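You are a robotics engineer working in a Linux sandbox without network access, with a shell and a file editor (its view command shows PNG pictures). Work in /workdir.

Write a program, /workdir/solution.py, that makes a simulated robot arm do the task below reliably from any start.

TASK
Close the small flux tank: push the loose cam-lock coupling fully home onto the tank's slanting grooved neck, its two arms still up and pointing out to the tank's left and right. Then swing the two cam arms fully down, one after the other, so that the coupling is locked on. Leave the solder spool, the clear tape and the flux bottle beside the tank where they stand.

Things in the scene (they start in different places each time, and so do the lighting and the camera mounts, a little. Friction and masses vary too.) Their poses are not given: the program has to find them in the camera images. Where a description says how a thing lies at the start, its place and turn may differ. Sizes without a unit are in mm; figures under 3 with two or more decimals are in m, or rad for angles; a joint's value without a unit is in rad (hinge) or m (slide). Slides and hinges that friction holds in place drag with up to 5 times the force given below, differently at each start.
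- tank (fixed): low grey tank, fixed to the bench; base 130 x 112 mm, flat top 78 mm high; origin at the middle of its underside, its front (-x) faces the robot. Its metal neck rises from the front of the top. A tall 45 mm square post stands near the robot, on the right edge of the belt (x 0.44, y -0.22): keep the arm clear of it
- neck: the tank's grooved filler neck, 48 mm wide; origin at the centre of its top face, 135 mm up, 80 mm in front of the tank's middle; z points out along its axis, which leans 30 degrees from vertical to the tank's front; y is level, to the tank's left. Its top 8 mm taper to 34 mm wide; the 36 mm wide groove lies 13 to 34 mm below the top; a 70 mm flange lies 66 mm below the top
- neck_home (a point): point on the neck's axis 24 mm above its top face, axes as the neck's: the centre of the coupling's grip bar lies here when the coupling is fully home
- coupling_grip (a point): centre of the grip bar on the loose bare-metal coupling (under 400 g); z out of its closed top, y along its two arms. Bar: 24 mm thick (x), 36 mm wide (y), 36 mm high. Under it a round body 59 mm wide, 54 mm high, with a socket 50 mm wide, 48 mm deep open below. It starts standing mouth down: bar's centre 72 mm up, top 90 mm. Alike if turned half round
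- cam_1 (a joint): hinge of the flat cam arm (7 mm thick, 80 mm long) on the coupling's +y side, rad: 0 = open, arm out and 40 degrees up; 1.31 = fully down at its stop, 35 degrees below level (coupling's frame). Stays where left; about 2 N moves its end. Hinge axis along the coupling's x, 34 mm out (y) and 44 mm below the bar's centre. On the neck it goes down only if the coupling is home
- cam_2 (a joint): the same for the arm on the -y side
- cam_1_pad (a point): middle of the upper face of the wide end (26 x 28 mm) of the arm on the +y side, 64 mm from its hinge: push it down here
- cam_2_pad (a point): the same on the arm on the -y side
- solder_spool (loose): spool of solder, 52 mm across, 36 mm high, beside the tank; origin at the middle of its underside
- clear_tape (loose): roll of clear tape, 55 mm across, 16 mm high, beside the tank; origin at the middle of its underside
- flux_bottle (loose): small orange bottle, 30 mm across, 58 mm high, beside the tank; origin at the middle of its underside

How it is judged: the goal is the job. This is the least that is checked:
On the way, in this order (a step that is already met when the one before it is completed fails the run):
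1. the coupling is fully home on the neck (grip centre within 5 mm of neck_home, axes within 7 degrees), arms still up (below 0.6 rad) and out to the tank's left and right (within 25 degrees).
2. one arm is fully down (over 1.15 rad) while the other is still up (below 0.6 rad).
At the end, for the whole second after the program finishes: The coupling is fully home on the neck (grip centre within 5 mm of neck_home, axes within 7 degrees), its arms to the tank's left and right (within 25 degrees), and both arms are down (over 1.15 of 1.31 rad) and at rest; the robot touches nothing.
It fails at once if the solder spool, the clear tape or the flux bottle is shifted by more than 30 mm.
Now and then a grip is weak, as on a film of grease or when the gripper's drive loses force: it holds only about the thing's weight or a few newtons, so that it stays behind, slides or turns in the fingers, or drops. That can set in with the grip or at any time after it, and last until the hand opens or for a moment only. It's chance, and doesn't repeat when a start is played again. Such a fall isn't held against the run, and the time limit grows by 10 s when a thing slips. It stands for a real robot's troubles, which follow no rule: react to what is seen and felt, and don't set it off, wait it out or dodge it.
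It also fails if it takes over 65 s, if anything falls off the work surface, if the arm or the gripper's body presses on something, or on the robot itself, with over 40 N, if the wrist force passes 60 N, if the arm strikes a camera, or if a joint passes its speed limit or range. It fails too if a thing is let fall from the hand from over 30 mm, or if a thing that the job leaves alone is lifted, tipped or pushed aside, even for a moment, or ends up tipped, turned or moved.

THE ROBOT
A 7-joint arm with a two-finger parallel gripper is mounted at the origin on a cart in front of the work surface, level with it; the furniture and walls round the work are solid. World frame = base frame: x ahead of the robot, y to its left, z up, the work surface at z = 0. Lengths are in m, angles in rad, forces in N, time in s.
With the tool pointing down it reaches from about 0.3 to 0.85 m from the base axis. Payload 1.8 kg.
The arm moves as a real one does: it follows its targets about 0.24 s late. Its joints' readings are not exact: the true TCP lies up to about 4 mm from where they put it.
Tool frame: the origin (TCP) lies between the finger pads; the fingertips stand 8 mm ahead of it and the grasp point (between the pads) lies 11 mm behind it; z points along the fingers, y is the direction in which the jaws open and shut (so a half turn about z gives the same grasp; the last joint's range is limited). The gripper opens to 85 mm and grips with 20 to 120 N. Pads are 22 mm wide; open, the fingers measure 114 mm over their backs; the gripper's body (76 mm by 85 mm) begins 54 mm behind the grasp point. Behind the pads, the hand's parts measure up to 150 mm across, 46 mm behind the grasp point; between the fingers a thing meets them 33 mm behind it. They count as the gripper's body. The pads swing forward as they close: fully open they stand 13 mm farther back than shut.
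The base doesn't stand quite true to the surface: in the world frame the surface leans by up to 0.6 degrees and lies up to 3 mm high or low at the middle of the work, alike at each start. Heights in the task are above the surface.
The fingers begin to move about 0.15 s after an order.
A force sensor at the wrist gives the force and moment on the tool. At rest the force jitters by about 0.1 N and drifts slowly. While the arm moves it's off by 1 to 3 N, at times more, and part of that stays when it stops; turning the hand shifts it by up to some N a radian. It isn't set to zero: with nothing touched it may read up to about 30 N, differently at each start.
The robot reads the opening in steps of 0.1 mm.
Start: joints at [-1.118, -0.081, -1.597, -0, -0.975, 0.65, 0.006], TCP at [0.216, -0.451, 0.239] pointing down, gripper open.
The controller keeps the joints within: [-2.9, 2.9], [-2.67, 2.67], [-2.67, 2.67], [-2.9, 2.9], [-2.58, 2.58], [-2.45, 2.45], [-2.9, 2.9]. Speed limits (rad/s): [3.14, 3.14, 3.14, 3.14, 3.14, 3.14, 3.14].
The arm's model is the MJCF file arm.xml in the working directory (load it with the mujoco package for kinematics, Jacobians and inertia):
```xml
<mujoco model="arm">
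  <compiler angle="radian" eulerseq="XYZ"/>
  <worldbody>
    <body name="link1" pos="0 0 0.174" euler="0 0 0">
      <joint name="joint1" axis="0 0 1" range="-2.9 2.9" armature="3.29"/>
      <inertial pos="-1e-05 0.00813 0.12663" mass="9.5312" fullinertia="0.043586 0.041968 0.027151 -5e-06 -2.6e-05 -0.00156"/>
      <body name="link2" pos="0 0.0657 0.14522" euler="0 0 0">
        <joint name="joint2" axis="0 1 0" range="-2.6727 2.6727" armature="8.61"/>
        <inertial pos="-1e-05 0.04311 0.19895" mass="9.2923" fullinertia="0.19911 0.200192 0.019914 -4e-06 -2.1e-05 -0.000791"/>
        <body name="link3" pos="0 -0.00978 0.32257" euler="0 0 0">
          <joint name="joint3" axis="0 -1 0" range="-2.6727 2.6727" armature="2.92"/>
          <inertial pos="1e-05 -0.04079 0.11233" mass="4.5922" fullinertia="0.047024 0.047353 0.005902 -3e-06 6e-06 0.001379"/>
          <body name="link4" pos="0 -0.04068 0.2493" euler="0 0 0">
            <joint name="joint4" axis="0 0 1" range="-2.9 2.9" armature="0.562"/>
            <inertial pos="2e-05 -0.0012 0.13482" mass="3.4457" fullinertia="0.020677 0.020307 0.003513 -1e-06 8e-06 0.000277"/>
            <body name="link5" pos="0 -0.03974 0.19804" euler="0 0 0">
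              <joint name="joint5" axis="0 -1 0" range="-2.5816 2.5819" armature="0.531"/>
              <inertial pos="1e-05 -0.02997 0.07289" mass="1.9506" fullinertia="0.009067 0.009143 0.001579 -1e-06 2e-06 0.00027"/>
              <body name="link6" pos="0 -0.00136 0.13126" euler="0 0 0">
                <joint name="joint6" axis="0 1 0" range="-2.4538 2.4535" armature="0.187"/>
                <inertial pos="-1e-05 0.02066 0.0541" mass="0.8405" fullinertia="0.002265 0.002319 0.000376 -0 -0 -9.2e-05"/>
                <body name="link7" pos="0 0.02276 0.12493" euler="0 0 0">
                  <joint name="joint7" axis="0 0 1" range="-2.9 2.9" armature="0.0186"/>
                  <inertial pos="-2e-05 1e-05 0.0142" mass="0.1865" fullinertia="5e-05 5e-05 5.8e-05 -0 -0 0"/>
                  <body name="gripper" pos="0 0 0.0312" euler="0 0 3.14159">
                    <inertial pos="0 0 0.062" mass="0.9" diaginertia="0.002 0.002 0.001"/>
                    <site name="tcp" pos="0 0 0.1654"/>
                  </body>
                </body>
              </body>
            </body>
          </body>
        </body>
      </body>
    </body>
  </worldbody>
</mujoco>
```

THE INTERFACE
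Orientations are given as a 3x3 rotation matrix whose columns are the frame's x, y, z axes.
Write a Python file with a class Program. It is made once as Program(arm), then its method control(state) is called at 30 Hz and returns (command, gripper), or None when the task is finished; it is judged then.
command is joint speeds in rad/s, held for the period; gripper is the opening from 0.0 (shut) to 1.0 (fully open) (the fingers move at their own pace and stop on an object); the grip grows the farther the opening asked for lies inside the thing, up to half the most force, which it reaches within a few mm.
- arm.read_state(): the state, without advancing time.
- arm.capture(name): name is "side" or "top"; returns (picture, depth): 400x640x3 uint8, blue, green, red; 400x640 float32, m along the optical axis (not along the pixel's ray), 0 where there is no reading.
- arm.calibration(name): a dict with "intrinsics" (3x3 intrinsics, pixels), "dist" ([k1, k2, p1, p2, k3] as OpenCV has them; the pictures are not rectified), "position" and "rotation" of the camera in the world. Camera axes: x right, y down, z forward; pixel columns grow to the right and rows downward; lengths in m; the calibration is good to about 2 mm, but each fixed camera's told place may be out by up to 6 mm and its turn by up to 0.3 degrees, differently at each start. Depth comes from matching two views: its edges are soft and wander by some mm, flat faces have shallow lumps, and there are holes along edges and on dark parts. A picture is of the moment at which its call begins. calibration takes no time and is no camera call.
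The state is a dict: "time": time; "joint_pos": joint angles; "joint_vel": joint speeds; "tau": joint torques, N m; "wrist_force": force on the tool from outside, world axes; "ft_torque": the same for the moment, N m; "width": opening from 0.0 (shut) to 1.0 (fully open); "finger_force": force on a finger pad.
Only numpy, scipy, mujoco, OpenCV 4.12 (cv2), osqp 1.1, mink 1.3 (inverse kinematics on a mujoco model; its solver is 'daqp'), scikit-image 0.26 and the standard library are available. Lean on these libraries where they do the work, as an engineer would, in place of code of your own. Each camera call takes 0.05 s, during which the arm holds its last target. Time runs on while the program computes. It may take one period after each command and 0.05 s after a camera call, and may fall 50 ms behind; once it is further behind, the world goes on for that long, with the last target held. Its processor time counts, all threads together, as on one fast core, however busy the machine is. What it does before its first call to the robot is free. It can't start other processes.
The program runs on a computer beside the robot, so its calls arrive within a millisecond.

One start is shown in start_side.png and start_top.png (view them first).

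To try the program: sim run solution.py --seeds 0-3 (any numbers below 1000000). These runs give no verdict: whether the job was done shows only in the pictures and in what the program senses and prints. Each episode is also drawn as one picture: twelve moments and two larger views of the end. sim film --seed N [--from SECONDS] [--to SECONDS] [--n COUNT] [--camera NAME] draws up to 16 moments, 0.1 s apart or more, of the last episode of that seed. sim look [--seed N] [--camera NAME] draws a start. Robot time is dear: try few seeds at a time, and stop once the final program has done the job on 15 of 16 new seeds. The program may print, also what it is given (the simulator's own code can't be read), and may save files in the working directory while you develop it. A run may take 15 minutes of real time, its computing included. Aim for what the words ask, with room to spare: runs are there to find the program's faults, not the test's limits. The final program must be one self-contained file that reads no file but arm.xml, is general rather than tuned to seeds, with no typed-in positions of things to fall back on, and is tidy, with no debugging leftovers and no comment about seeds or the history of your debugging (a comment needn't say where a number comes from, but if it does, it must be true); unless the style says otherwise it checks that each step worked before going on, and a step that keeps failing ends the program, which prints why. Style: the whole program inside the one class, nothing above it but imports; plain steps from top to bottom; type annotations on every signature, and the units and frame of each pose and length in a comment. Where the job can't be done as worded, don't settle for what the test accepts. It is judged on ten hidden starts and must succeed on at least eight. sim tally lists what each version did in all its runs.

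View /workdir/start_side.png

View /workdir/start_top.png

```bash
cd /workdir; ls -la; sim --help; sim run --help; sim look --help; sim film --help; nproc; python -V
```

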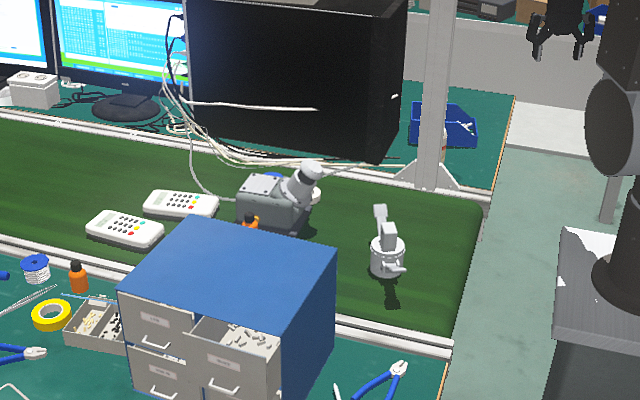

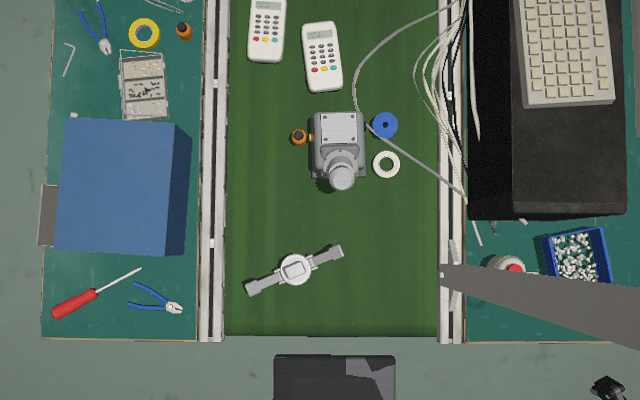

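```text
total 844
drwxr-xr-x  3 agent agent   4096 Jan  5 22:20 .
drwxr-xr-x 23 root  root    4096 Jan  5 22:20 ..
-rw-r--r--  1 agent agent   2429 Jan  1  1970 arm.xml
drwxr-xr-x  2 agent agent   4096 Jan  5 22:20 pics
-rw-r--r--  1 agent agent 441966 Jan  1  1970 start_side.png
-rw-r--r--  1 agent agent 403314 Jan  1  1970 start_top.png
usage: sim [-h] {run,look,film,tally} ...

positional arguments:
  {run,look,film,tally}

options:
  -h, --help            show this help message and exit
usage: sim run [-h] [--seeds SEEDS] [--film] program

positional arguments:
  program

options:
  -h, --help     show this help message and exit
  --seeds SEEDS
  --film
usage: sim look [-h] [--seed SEED] [--camera CAMERA]

options:
  -h, --help       show this help message and exit
  --seed SEED
  --camera CAMERA
usage: sim film [-h] [--seed SEED] [--from START] [--to STOP] [--n N]
                [--camera CAMERA]

options:
  -h, --help       show this help message and exit
  --seed SEED
  --from START
  --to STOP
  --n N
  --camera CAMERA
4
Python 3.13.15
```

```bash
cd /workdir; mkdir -p data; cat > grab.py <<'E'
import numpy as np, pickle, os, glob
class Program:
    def __init__(s, arm):
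        s.arm=arm
    def control(s, st):
        d={'state':st}
        for n in ('side','top'):
            d[n]=[s.arm.capture(n) for _ in range(4)]
            d[n+'_cal']=s.arm.calibration(n)
        k='%08d'%(abs(d['top_cal']['position'][0])*1e8)
        pickle.dump(d,open(f'data/g{k}.pkl','wb'))
        print(k,st,d['top_cal'],d['side_cal'])
        return None
E
sim run grab.py --seeds 0-5; ls data pics
```

```text
seed 0: ran (1.7 s)
  peaks (forces smoothed over 0.04 s; joint_speed as a share of its limit): {'wrist_N': 0.8, 'joint_speed': 0.01}
  printed:
    51709846 {'time': 0.0, 'joint_pos': array([-1.11785699e+00, -7.57473270e-02, -1.60902174e+00,  1.31644481e-03,
           -9.77283493e-01,  6.50338040e-01,  6.21651988e-03]), 'joint_vel': array([-0.00380731,  0.01879615, -0.03484392,  0.00473471, -0.0101851 ,
            0.01139447,  0.00056498]), 'tau': array([ 5.75105016e-02, -3.38647120e+01,  3.69327310e+01, -1.74185106e+00,
            2.11860318e+00,  5.22293265e-02,  3.97830542e-03]), 'wrist_force': array([ 2.34261151,  4.47122687, -7.48730987]), 'ft_torque': array([ 0.13239372, -0.01366769,  0.03086631]), 'finger_force': 0.0, 'width': 0.9995316159250586} {'intrinsics': array([[709.17146725,   0.        , 324.57927207],
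           [  0.        , 709.17146725, 189.33315558],
           [  0.        ,   0.        ,   1.        ]]), 'dist': array([-0.07422603,  0.        ,  0.        ,  0.        ,  0.        ]), 'position': array([0.51709847, 0.08237429, 1.42813232]), 'rotation': array([[ 0.002681  , -0.99786683,  0.06522729],
           [-0.99998085, -0.00303905, -0.00539061],
           [ 0.00557733, -0.06521159, -0.99785587]])} {'intrinsics': array([[725.2629756 ,   0.        , 314.9974297 ],
           [  0.        , 725.2629756 , 194.11359438],
           [  0.        ,   0.        ,   1.        ]]), 'dist': array([-0.1201102,  0.       ,  0.       ,  0.       ,  0.       ]), 'position': array([0.20791699, 1.14676327, 0.76566437]), 'rotation': array([[-0.94860281, -0.14394376,  0.28183842],
           [-0.31621249,  0.46697273, -0.82580029],
           [-0.01274205, -0.87247731, -0.48848846]])}
seed 1: ran (1.7 s)
  peaks (forces smoothed over 0.04 s; joint_speed as a share of its limit): {'wrist_N': 0.8, 'joint_speed': 0.01}
  printed:
    51688113 {'time': 0.0, 'joint_pos': array([-1.11784670e+00, -7.57378908e-02, -1.60903610e+00,  1.30619587e-03,
           -9.77280585e-01,  6.50365275e-01,  6.19616831e-03]), 'joint_vel': array([-0.00335211,  0.0199522 , -0.02890494,  0.00742766, -0.00979436,
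            0.00903162,  0.0014568 ]), 'tau': array([ 5.80931142e-02, -3.38603768e+01,  3.69348150e+01, -1.73669050e+00,
            2.12246491e+00,  5.38943436e-02,  3.91042799e-03]), 'wrist_force': array([ 0.65719992, -4.28484788, -1.9313057 ]), 'ft_torque': array([ 0.01256301, -0.00859226,  0.00241063]), 'finger_force': 0.0, 'width': 0.9995316159250586} {'intrinsics': array([[709.17146725,   0.        , 324.57927207],
           [  0.        , 709.17146725, 189.33315558],
           [  0.        ,   0.        ,   1.        ]]), 'dist': array([-0.07422603,  0.        ,  0.        ,  0.        ,  0.        ]), 'position': array([0.51688113, 0.07166563, 1.42369155]), 'rotation': array([[-0.0193183 , -0.99898639,  0.04065699],
           [-0.99976541,  0.01890304, -0.0105735 ],
           [ 0.00979425, -0.04085172, -0.99911722]])} {'intrinsics': array([[725.2629756 ,   0.        , 314.9974297 ],
           [  0.        , 725.2629756 , 194.11359438],
           [  0.        ,   0.        ,   1.        ]]), 'dist': array([-0.1201102,  0.       ,  0.       ,  0.       ,  0.       ]), 'position': array([0.22546583, 1.15184878, 0.78887188]), 'rotation': array([[-0.95400782, -0.14557366,  0.26206373],
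           [-0.29970154,  0.48335993, -0.82252183],
           [-0.00693359, -0.86323316, -0.5047578 ]])}
seed 2: ran (1.7 s)
  peaks (forces smoothed over 0.04 s; joint_speed as a share of its limit): {'wrist_N': 0.8, 'joint_speed': 0.01}
  printed:
    50311141 {'time': 0.0, 'joint_pos': array([-1.11783284e+00, -7.57375384e-02, -1.60902947e+00,  1.31548464e-03,
           -9.77291787e-01,  6.50373535e-01,  6.20303024e-03]), 'joint_vel': array([ 0.00124605,  0.0211942 , -0.0304004 ,  0.00246532, -0.01017863,
            0.00744329,  0.00049456]), 'tau': array([ 5.74322931e-02, -3.38643560e+01,  3.69283358e+01, -1.74189834e+00,
            2.11979085e+00,  5.25235498e-02, -7.10888981e-04]), 'wrist_force': array([-0.17543059, -1.61446178, -6.43134075]), 'ft_torque': array([ 0.04942678, -0.08747052,  0.01893647]), 'finger_force': 0.0, 'width': 0.9995316159250586} {'intrinsics': array([[709.17146725,   0.        , 324.57927207],
           [  0.        , 709.17146725, 189.33315558],
           [  0.        ,   0.        ,   1.        ]]), 'dist': array([-0.07422603,  0.        ,  0.        ,  0.        ,  0.        ]), 'position': array([0.50311141, 0.06425792, 1.45257091]), 'rotation': array([[-2.94123597e-02, -9.97595679e-01,  6.27516896e-02],
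           [-9.99567119e-01,  2.93982275e-02, -1.14869938e-03],
           [-6.98850912e-04, -6.27583115e-02, -9.98028510e-01]])} {'intrinsics': array([[725.2629756 ,   0.        , 314.9974297 ],
           [  0.        , 725.2629756 , 194.11359438],
           [  0.        ,   0.        ,   1.        ]]), 'dist': array([-0.1201102,  0.       ,  0.       ,  0.       ,  0.       ]), 'position': array([0.23055197, 1.14677631, 0.78398677]), 'rotation': array([[-0.94751143, -0.14132985,  0.28678906],
           [-0.31890315,  0.48191818, -0.81612233],
           [-0.02286641, -0.86474317, -0.50169352]])}
seed 3: ran (1.7 s)
  peaks (forces smoothed over 0.04 s; joint_speed as a share of its limit): {'wrist_N': 0.8, 'joint_speed': 0.01}
  printed:
    51836903 {'time': 0.0, 'joint_pos': array([-1.11784282e+00, -7.57393911e-02, -1.60903976e+00,  1.31431453e-03,
           -9.77266727e-01,  6.50359850e-01,  6.20627699e-03]), 'joint_vel': array([-3.78832538e-04,  2.18085652e-02, -3.28801982e-02,  3.19009983e-03,
           -1.16867563e-02,  4.77472913e-03,  8.86213058e-05]), 'tau': array([ 6.18336419e-02, -3.38625047e+01,  3.69305991e+01, -1.74585747e+00,
            2.11967814e+00,  5.50398034e-02,  4.81520087e-03]), 'wrist_force': array([2.1172228 , 0.0104224 , 0.23470718]), 'ft_torque': array([-0.0046271 , -0.0319484 ,  0.01022021]), 'finger_force': 0.0, 'width': 0.9995316159250586} {'intrinsics': array([[709.17146725,   0.        , 324.57927207],
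           [  0.        , 709.17146725, 189.33315558],
           [  0.        ,   0.        ,   1.        ]]), 'dist': array([-0.07422603,  0.        ,  0.        ,  0.        ,  0.        ]), 'position': array([0.51836904, 0.06381128, 1.44751158]), 'rotation': array([[-1.25144150e-02, -9.98744796e-01,  4.84997052e-02],
           [-9.99921271e-01,  1.24551952e-02, -1.52306982e-03],
           [ 9.17084766e-04, -4.85149472e-02, -9.98822036e-01]])} {'intrinsics': array([[725.2629756 ,   0.        , 314.9974297 ],
           [  0.        , 725.2629756 , 194.11359438],
           [  0.        ,   0.        ,   1.        ]]), 'dist': array([-0.1201102,  0.       ,  0.       ,  0.       ,  0.       ]), 'position': array([0.20750936, 1.14430616, 0.78066001]), 'rotation': array([[-0.93543773, -0.19817015,  0.29271973],
           [-0.35262813,  0.46529247, -0.81188442],
           [ 0.02469097, -0.86268853, -0.5051325 ]])}
seed 4: ran (1.7 s)
  peaks (forces smoothed over 0.04 s; joint_speed as a share of its limit): {'wrist_N': 0.8, 'joint_speed': 0.01}
  printed:
    51907610 {'time': 0.0, 'joint_pos': array([-1.11784427e+00, -7.57374574e-02, -1.60903238e+00,  1.32257056e-03,
           -9.77278437e-01,  6.50359148e-01,  6.18393324e-03]), 'joint_vel': array([-1.59445154e-03,  1.87030183e-02, -3.36949834e-02,  5.46885854e-03,
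           -1.04928736e-02,  6.04520974e-03,  8.05502870e-05]), 'tau': array([ 5.89880516e-02, -3.38678645e+01,  3.69290149e+01, -1.74110332e+00,
            2.11770601e+00,  5.82307404e-02, -1.76108844e-03]), 'wrist_force': array([-5.29076504, -0.45973425, -1.59047576]), 'ft_torque': array([-0.01192788,  0.13474716,  0.04938142]), 'finger_force': 0.0, 'width': 0.9995316159250586} {'intrinsics': array([[709.17146725,   0.        , 324.57927207],
           [  0.        , 709.17146725, 189.33315558],
           [  0.        ,   0.        ,   1.        ]]), 'dist': array([-0.07422603,  0.        ,  0.        ,  0.        ,  0.        ]), 'position': array([0.51907611, 0.06985861, 1.42029974]), 'rotation': array([[-0.03293872, -0.99718691,  0.06732985],
           [-0.99940361,  0.03216336, -0.01256789],
           [ 0.01036698, -0.06770366, -0.99765161]])} {'intrinsics': array([[725.2629756 ,   0.        , 314.9974297 ],
           [  0.        , 725.2629756 , 194.11359438],
           [  0.        ,   0.        ,   1.        ]]), 'dist': array([-0.1201102,  0.       ,  0.       ,  0.       ,  0.       ]), 'position': array([0.21448216, 1.15312141, 0.78941298]), 'rotation': array([[-0.93914492, -0.18758738,  0.28778081],
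           [-0.34273157,  0.4548933 , -0.82195326],
           [ 0.0232785 , -0.87056479, -0.49150285]])}
seed 5: ran (1.7 s)
  peaks (forces smoothed over 0.04 s; joint_speed as a share of its limit): {'wrist_N': 0.8, 'joint_speed': 0.01}
  printed:
    49345197 {'time': 0.0, 'joint_pos': array([-1.11784205e+00, -7.57483751e-02, -1.60903506e+00,  1.29861271e-03,
           -9.77276481e-01,  6.50346210e-01,  6.18081469e-03]), 'joint_vel': array([-0.00222125,  0.01732601, -0.03131929,  0.00468618, -0.01031464,
            0.00274271, -0.00172425]), 'tau': array([ 6.07962489e-02, -3.38689174e+01,  3.69329882e+01, -1.74785293e+00,
            2.11692372e+00,  5.14469122e-02,  5.74743129e-03]), 'wrist_force': array([ 1.01015353, -5.25432338, -1.03208495]), 'ft_torque': array([-0.35900436, -0.03926758, -0.13293442]), 'finger_force': 0.0, 'width': 0.9995316159250586} {'intrinsics': array([[709.17146725,   0.        , 324.57927207],
           [  0.        , 709.17146725, 189.33315558],
           [  0.        ,   0.        ,   1.        ]]), 'dist': array([-0.07422603,  0.        ,  0.        ,  0.        ,  0.        ]), 'position': array([0.49345198, 0.07016451, 1.45027002]), 'rotation': array([[-0.01987605, -0.99710345,  0.07341429],
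           [-0.99978163,  0.01934807, -0.00789615],
           [ 0.00645285, -0.0735552 , -0.99727027]])} {'intrinsics': array([[725.2629756 ,   0.        , 314.9974297 ],
           [  0.        , 725.2629756 , 194.11359438],
           [  0.        ,   0.        ,   1.        ]]), 'dist': array([-0.1201102,  0.       ,  0.       ,  0.       ,  0.       ]), 'position': array([0.23644198, 1.14159776, 0.77480929]), 'rotation': array([[-0.95355322, -0.13685709,  0.26834008],
           [-0.30057709,  0.49068118, -0.81785414],
           [-0.01974029, -0.86052432, -0.50902673]])}
6 run
data:
g49345197.pkl
g50311141.pkl
g51688113.pkl
g51709846.pkl
g51836903.pkl
g51907610.pkl

pics:
```

```bash
cd /workdir; i=0; for k in 51709846 51688113 50311141 51836903 51907610 49345197; do mv data/g$k.pkl data/s$i.pkl; i=$((i+1)); done
cat > v.py <<'E'
import pickle,numpy as np,cv2
rows=[];rows2=[]
for i in range(6):
    d=pickle.load(open(f'data/s{i}.pkl','rb'))
    rows.append(cv2.resize(d['top'][0][0][70:340,200:470],None,fx=2,fy=2,interpolation=cv2.INTER_CUBIC))
    rows2.append(cv2.resize(d['side'][0][0][120:320,190:460],None,fx=2,fy=2,interpolation=cv2.INTER_CUBIC))
cv2.imwrite('pics/a.png',np.vstack([np.hstack(rows[:3]),np.hstack(rows[3:])]))
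cv2.imwrite('pics/b.png',np.vstack([np.hstack(rows2[:3]),np.hstack(rows2[3:])]))
d=pickle.load(open(f'data/s0.pkl','rb'))
o=[]
for n,sl,lo,hi in(('top',np.s_[100:310,230:410],1.27,1.45),('side',np.s_[130:340,235:415],1.2,1.55)):
    im,de=d[n][0]
    c=cv2.applyColorMap((np.clip((de-lo)/(hi-lo),0,1)*255).astype('u1'),cv2.COLORMAP_TURBO);c[de==0]=0
    o.append(np.hstack([cv2.resize(x[sl],None,fx=4,fy=4,interpolation=cv2.INTER_NEAREST) for x in(im,c)]))
    D=np.array([x[1] for x in d[n]]);ok=(D>0).all(0);print(np.median(D.std(0)[ok]))
cv2.imwrite('pics/c.png',np.vstack(o))
E
python v.py; python -c "import matplotlib"
```

View /workdir/pics/a.png

View /workdir/pics/b.png

View /workdir/pics/c.png

```text
0.0028132612
0.003050705
Traceback (most recent call last):
  File "<string>", line 1, in <module>
    import matplotlib
ModuleNotFoundError: No module named 'matplotlib'
```

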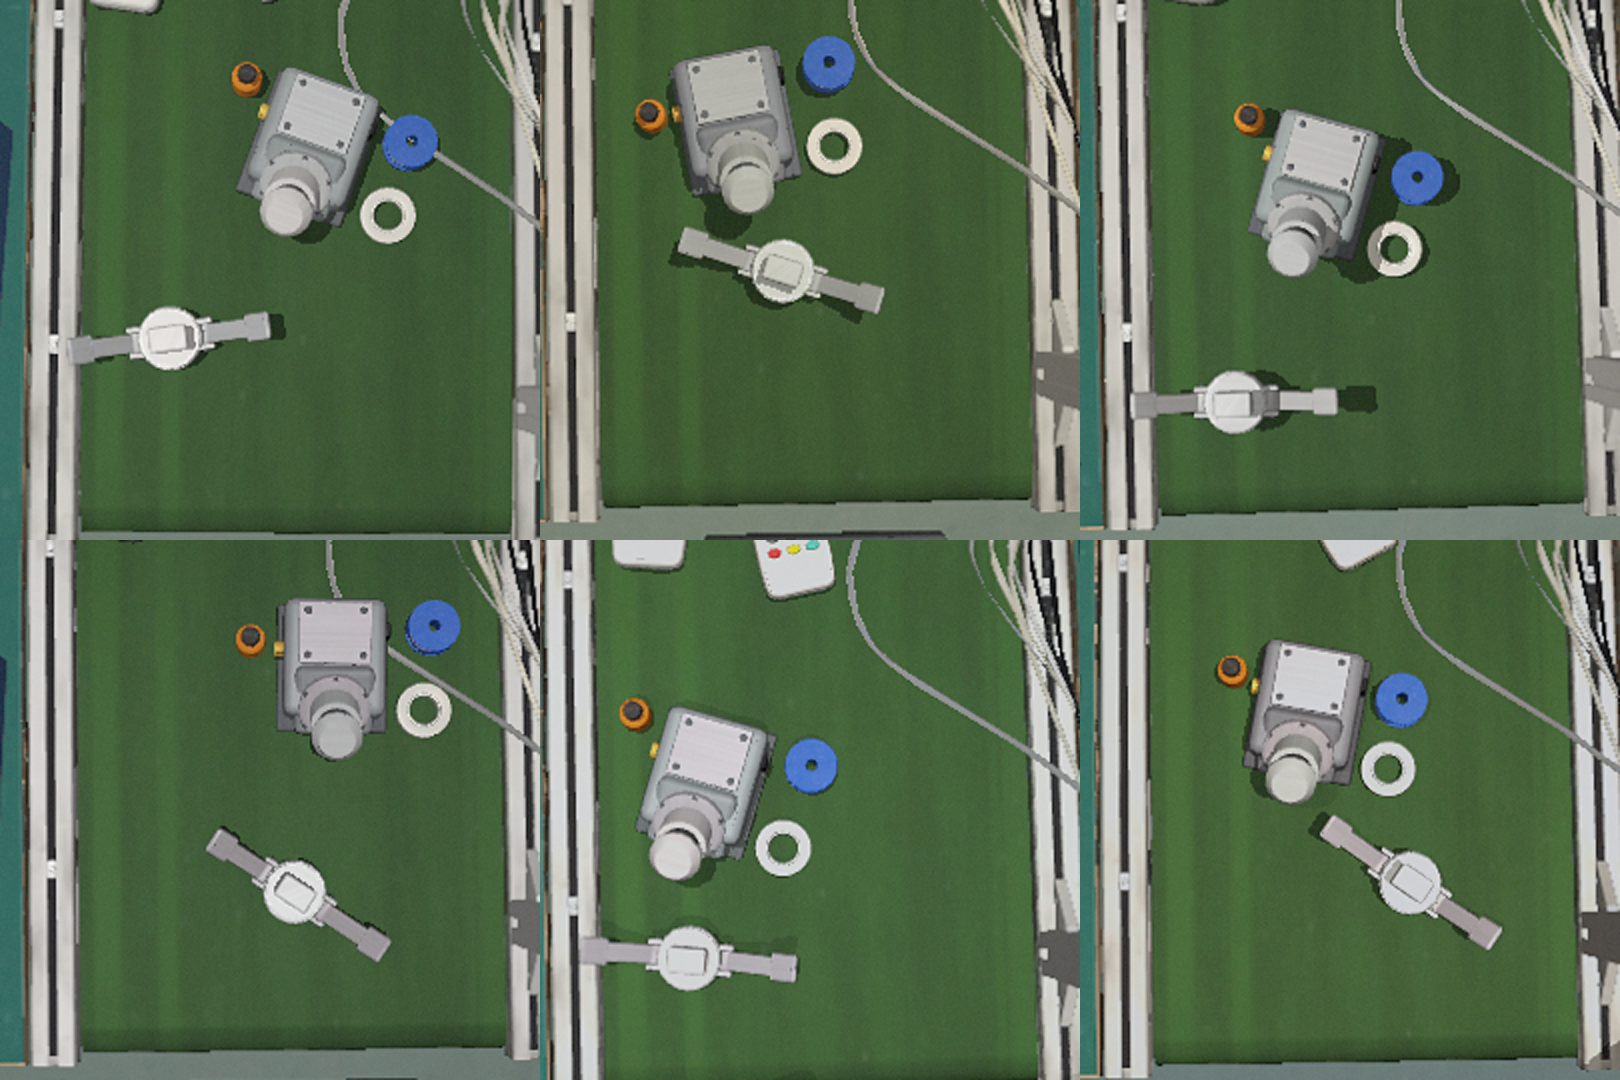

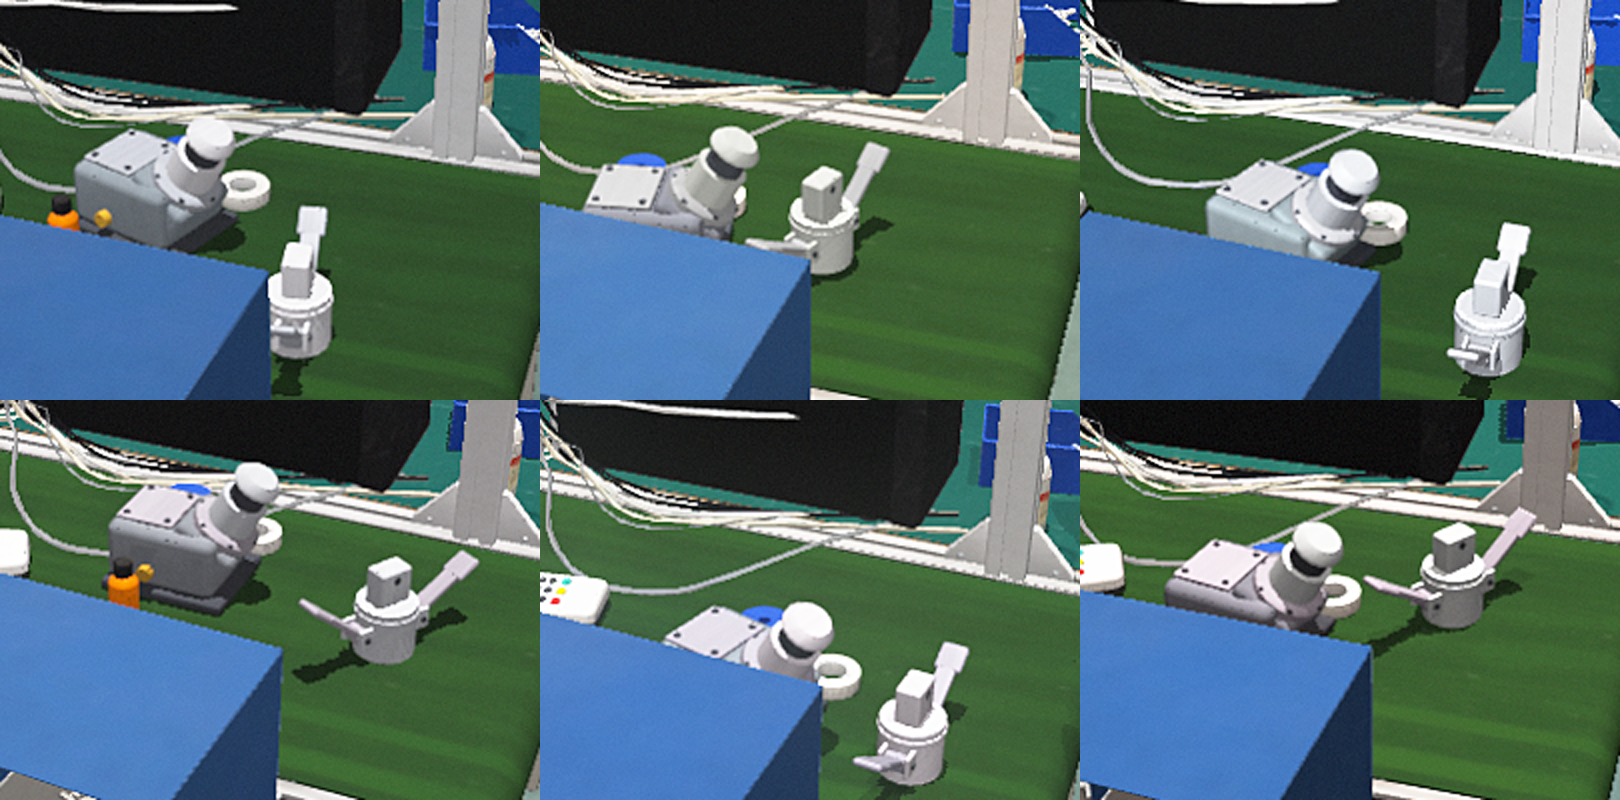

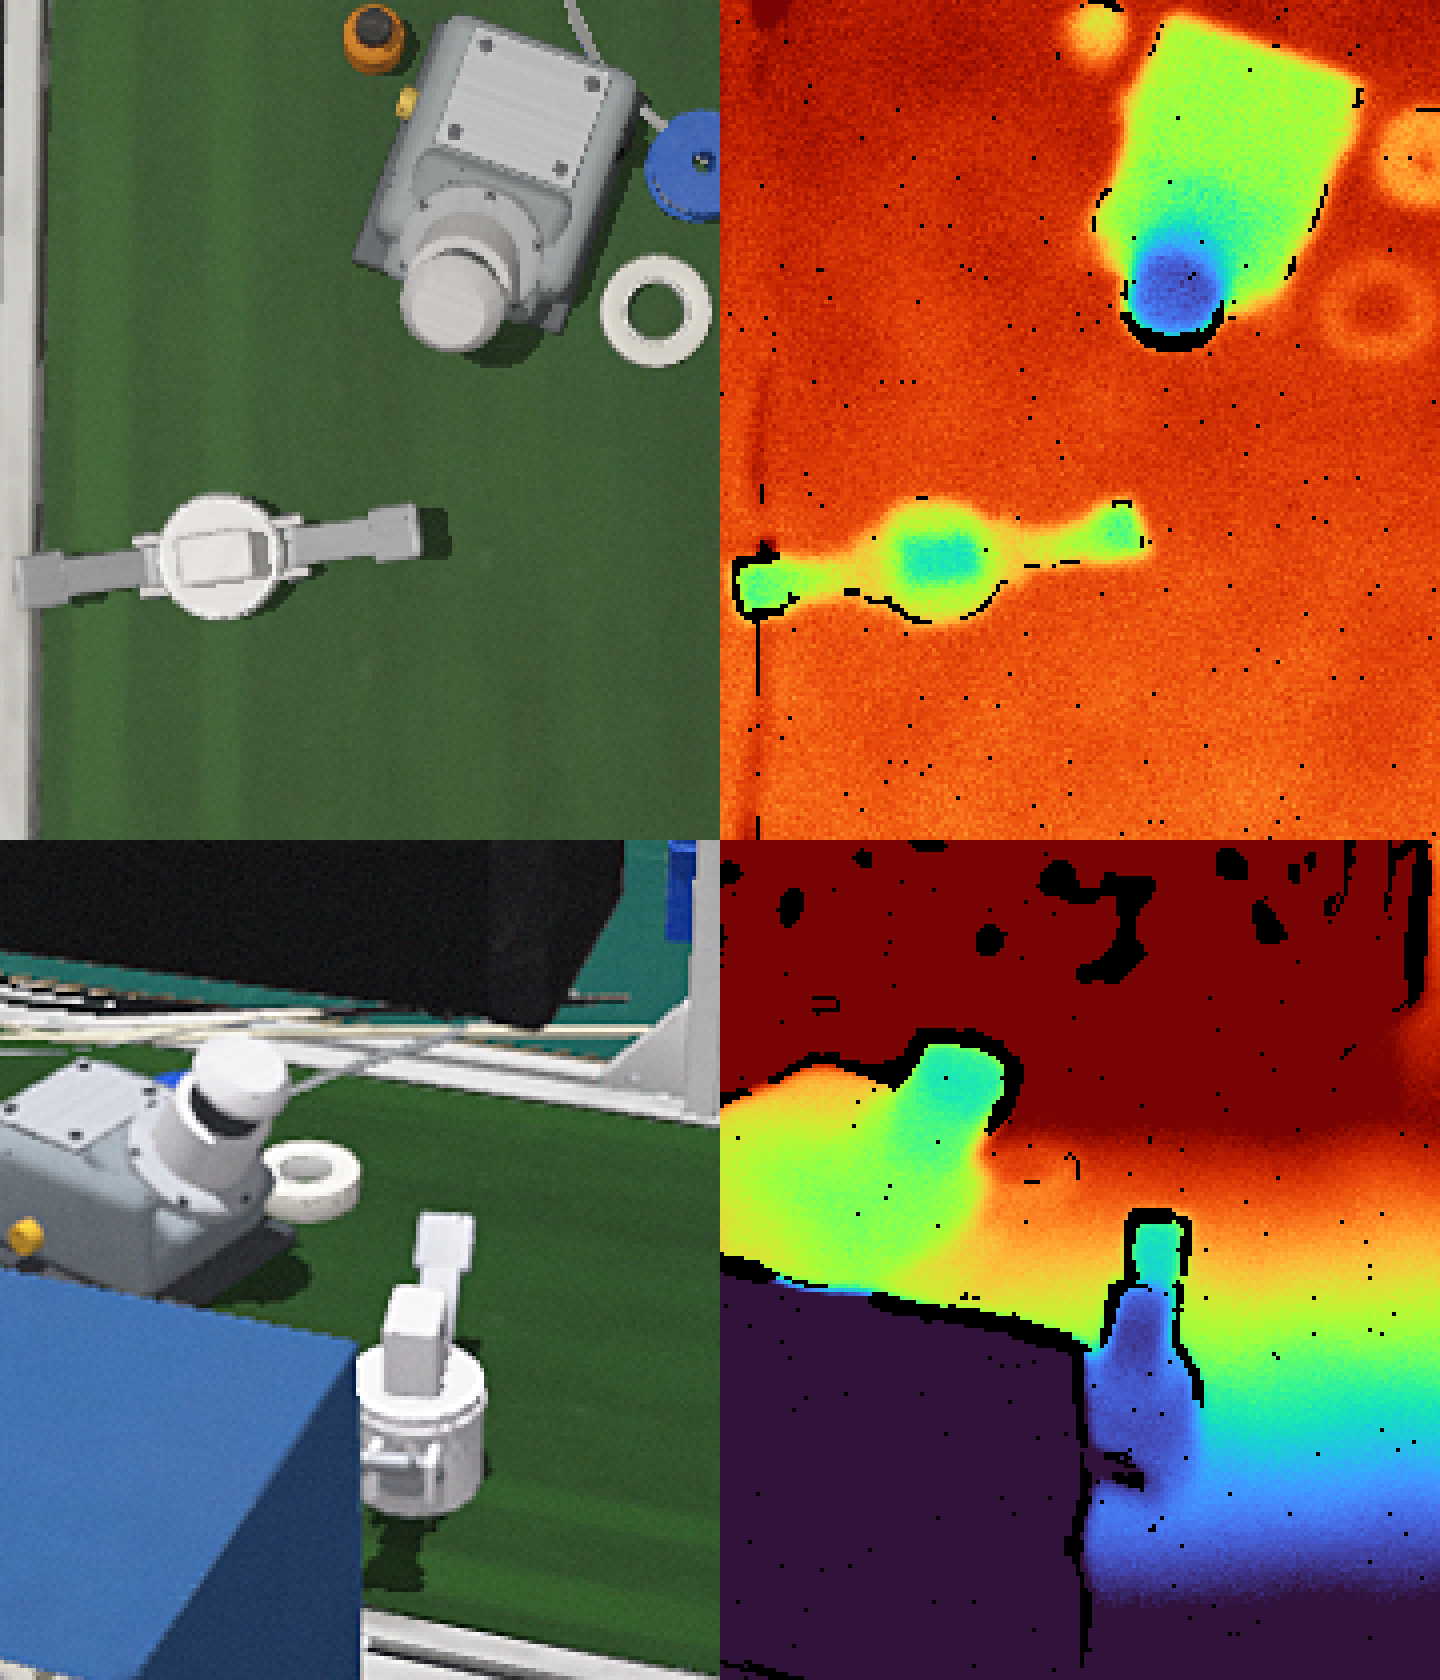

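```bash
cd /workdir; cat > p.py <<'E'
import pickle,numpy as np,cv2,time
from scipy.optimize import least_squares
from scipy.spatial.transform import Rotation as Ro
from scipy import ndimage as ndi
def cloud(d,n,fr=slice(None)):
    c=d[n+'_cal'];D=np.array([x[1] for x in d[n][fr]]);k=(D>0).sum(0);de=np.where(k>=len(D)*.6,D.sum(0)/np.maximum(k,1),np.nan)
    uv=np.stack(np.meshgrid(np.arange(640.),np.arange(400.)),-1).reshape(-1,1,2)
    r=cv2.undistortPoints(uv,c['intrinsics'],c['dist']).reshape(400,640,2)
    r=np.dstack([r,np.ones((400,640))])@c['rotation'].T
    return c['position']+r*de[...,None],np.mean([x[0] for x in d[n]],0),r
if __name__=='__main__':
  o=[]
  for i in range(6):
    d=pickle.load(open(f'data/s{i}.pkl','rb'))
    for n in('top','side'):
        P,im,r=cloud(d,n)
        g=(im[...,1]>1.2*im[...,0])&(im[...,1]>1.2*im[...,2])&(abs(P[...,1])<.17)&(P[...,0]>.28)&(P[...,0]<.8)&(abs(P[...,2])<.03)
        p=P[g];A=np.c_[p[:,0]-.5,p[:,1],np.ones(len(p))]
        s=least_squares(lambda c:A@c-p[:,2],np.zeros(3),loss='cauchy',f_scale=.002)
        print(i,n,np.degrees(s.x[:2]).round(2),(s.x[2]*1e3).round(1),np.median(abs(s.fun)))
        if n=='top':
            H=P[...,2]-(s.x[0]*(P[...,0]-.5)+s.x[1]*P[...,1]+s.x[2])
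            o.append(cv2.applyColorMap((np.clip(np.nan_to_num(H)/.02+.5,0,1)*255).astype('u1'),cv2.COLORMAP_TURBO)[:,180:500])
            if i==0:
                for v in(40,200,300): print([(round(P[v,u,0],2),round(P[v,u,1],3),round(H[v,u],3)) for u in range(150,520,12)].__repr__().replace('np.float64',''))
  cv2.imwrite('pics/a.png',np.vstack([np.hstack(o[:3]),np.hstack(o[3:])]))
E
python p.py
```

View /workdir/pics/a.png

```text
0 top [ 0.17 -0.11] 4.6 0.001599230483920089
[((0.91), (0.43), (0.015)), ((0.91), (0.406), (0.012)), ((0.92), (0.384), (0.001)), ((0.92), (0.359), (0.001)), ((0.92), (0.335), (-0.002)), ((0.91), (0.309), (0.004)), ((0.92), (0.289), (-0.022)), ((0.92), (0.261), (-0.004)), ((0.91), (0.236), (0.006)), ((0.91), (0.209), (0.025)), ((0.91), (0.185), (0.027)), ((0.91), (0.162), (0.019)), ((0.92), (0.138), (-0.001)), ((0.92), (0.114), (-0.005)), ((0.91), (0.089), (0.021)), ((0.91), (0.065), (0.028)), ((0.91), (0.041), (0.024)), ((0.91), (0.016), (0.018)), ((0.92), (-0.009), (-0.002)), ((0.92), (-0.034), (-0.001)), ((0.92), (-0.059), (-0.004)), ((0.92), (-0.083), (-0.003)), ((0.92), (-0.108), (-0.004)), ((0.92), (-0.132), (0.001)), ((0.92), (-0.157), (-0.001)), ((0.92), (-0.181), (0.004)), ((0.92), (-0.205), (0.009)), ((0.92), (-0.23), (0.007)), ((nan), (nan), (nan)), ((0.88), (-0.248), (0.128)), ((0.86), (-0.25), (0.205))]
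[((0.58), (0.38), (0.193)), ((0.58), (0.359), (0.192)), ((0.58), (0.338), (0.191)), ((0.58), (0.325), (0.149)), ((0.59), (0.324), (0.033)), ((0.59), (0.306), (-0.004)), ((0.59), (0.281), (0.002)), ((0.59), (0.256), (0.007)), ((0.59), (0.232), (0.001)), ((0.59), (0.209), (-0.004)), ((0.59), (0.184), (0.001)), ((0.59), (0.16), (0.002)), ((0.59), (0.136), (0.003)), ((0.59), (0.112), (-0.002)), ((0.59), (0.088), (0.0)), ((0.59), (0.064), (0.001)), ((0.59), (0.04), (0.002)), ((0.59), (0.016), (0.001)), ((0.59), (-0.009), (-0.001)), ((0.59), (-0.033), (-0.0)), ((0.59), (-0.057), (-0.003)), ((0.59), (-0.081), (-0.001)), ((0.59), (-0.106), (-0.003)), ((0.59), (-0.13), (-0.001)), ((0.59), (-0.154), (-0.002)), ((0.59), (-0.178), (0.002)), ((0.59), (-0.201), (0.006)), ((0.59), (-0.226), (0.004)), ((0.59), (-0.249), (0.01)), ((0.58), (-0.247), (0.114)), ((0.58), (-0.245), (0.206))]
[((0.39), (0.423), (0.002)), ((0.39), (0.399), (0.001)), ((0.39), (0.374), (0.007)), ((0.39), (0.35), (0.004)), ((0.39), (0.326), (0.005)), ((0.39), (0.303), (-0.002)), ((0.39), (0.279), (-0.0)), ((0.39), (0.256), (-0.006)), ((0.39), (0.231), (-0.003)), ((0.39), (0.207), (-0.004)), ((0.39), (0.183), (-0.002)), ((0.39), (0.159), (0.001)), ((0.39), (0.135), (-0.0)), ((0.39), (0.111), (0.001)), ((0.39), (0.087), (-0.0)), ((0.39), (0.063), (-0.002)), ((0.39), (0.039), (-0.001)), ((0.39), (0.015), (0.002)), ((0.39), (-0.008), (0.002)), ((0.39), (-0.032), (0.002)), ((0.39), (-0.057), (-0.002)), ((0.39), (-0.081), (-0.0)), ((0.39), (-0.104), (0.003)), ((0.39), (-0.129), (0.001)), ((0.39), (-0.152), (0.002)), ((0.39), (-0.177), (0.001)), ((0.39), (-0.201), (-0.001)), ((0.39), (-0.219), (0.03)), ((0.39), (-0.25), (-0.002)), ((nan), (nan), (nan)), ((0.42), (-0.197), (0.377))]
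0 side [-0.2   0.24] -4.9 0.0014988762221772615
1 top [0.07 0.08] -2.9 0.001647610000565514
1 side [0.46 0.23] 4.2 0.001476781972337753
2 top [ 0.28 -0.29] 1.3 0.001605081127274219
2 side [0.45 0.26] -5.0 0.0014508055474466777
3 top [ 0.2  -0.46] 4.4 0.0015132614364934596
3 side [-0.06 -0.57] 8.2 0.0017103027378560214
4 top [ 0.04 -0.14] -1.1 0.0015466763779028352
4 side [-0.22 -0.14] -5.4 0.0013654655552891443
5 top [ 0.1  -0.32] -1.9 0.0017681048998497181
5 side [0.51 0.34] -1.4 0.0015446789085372427
```

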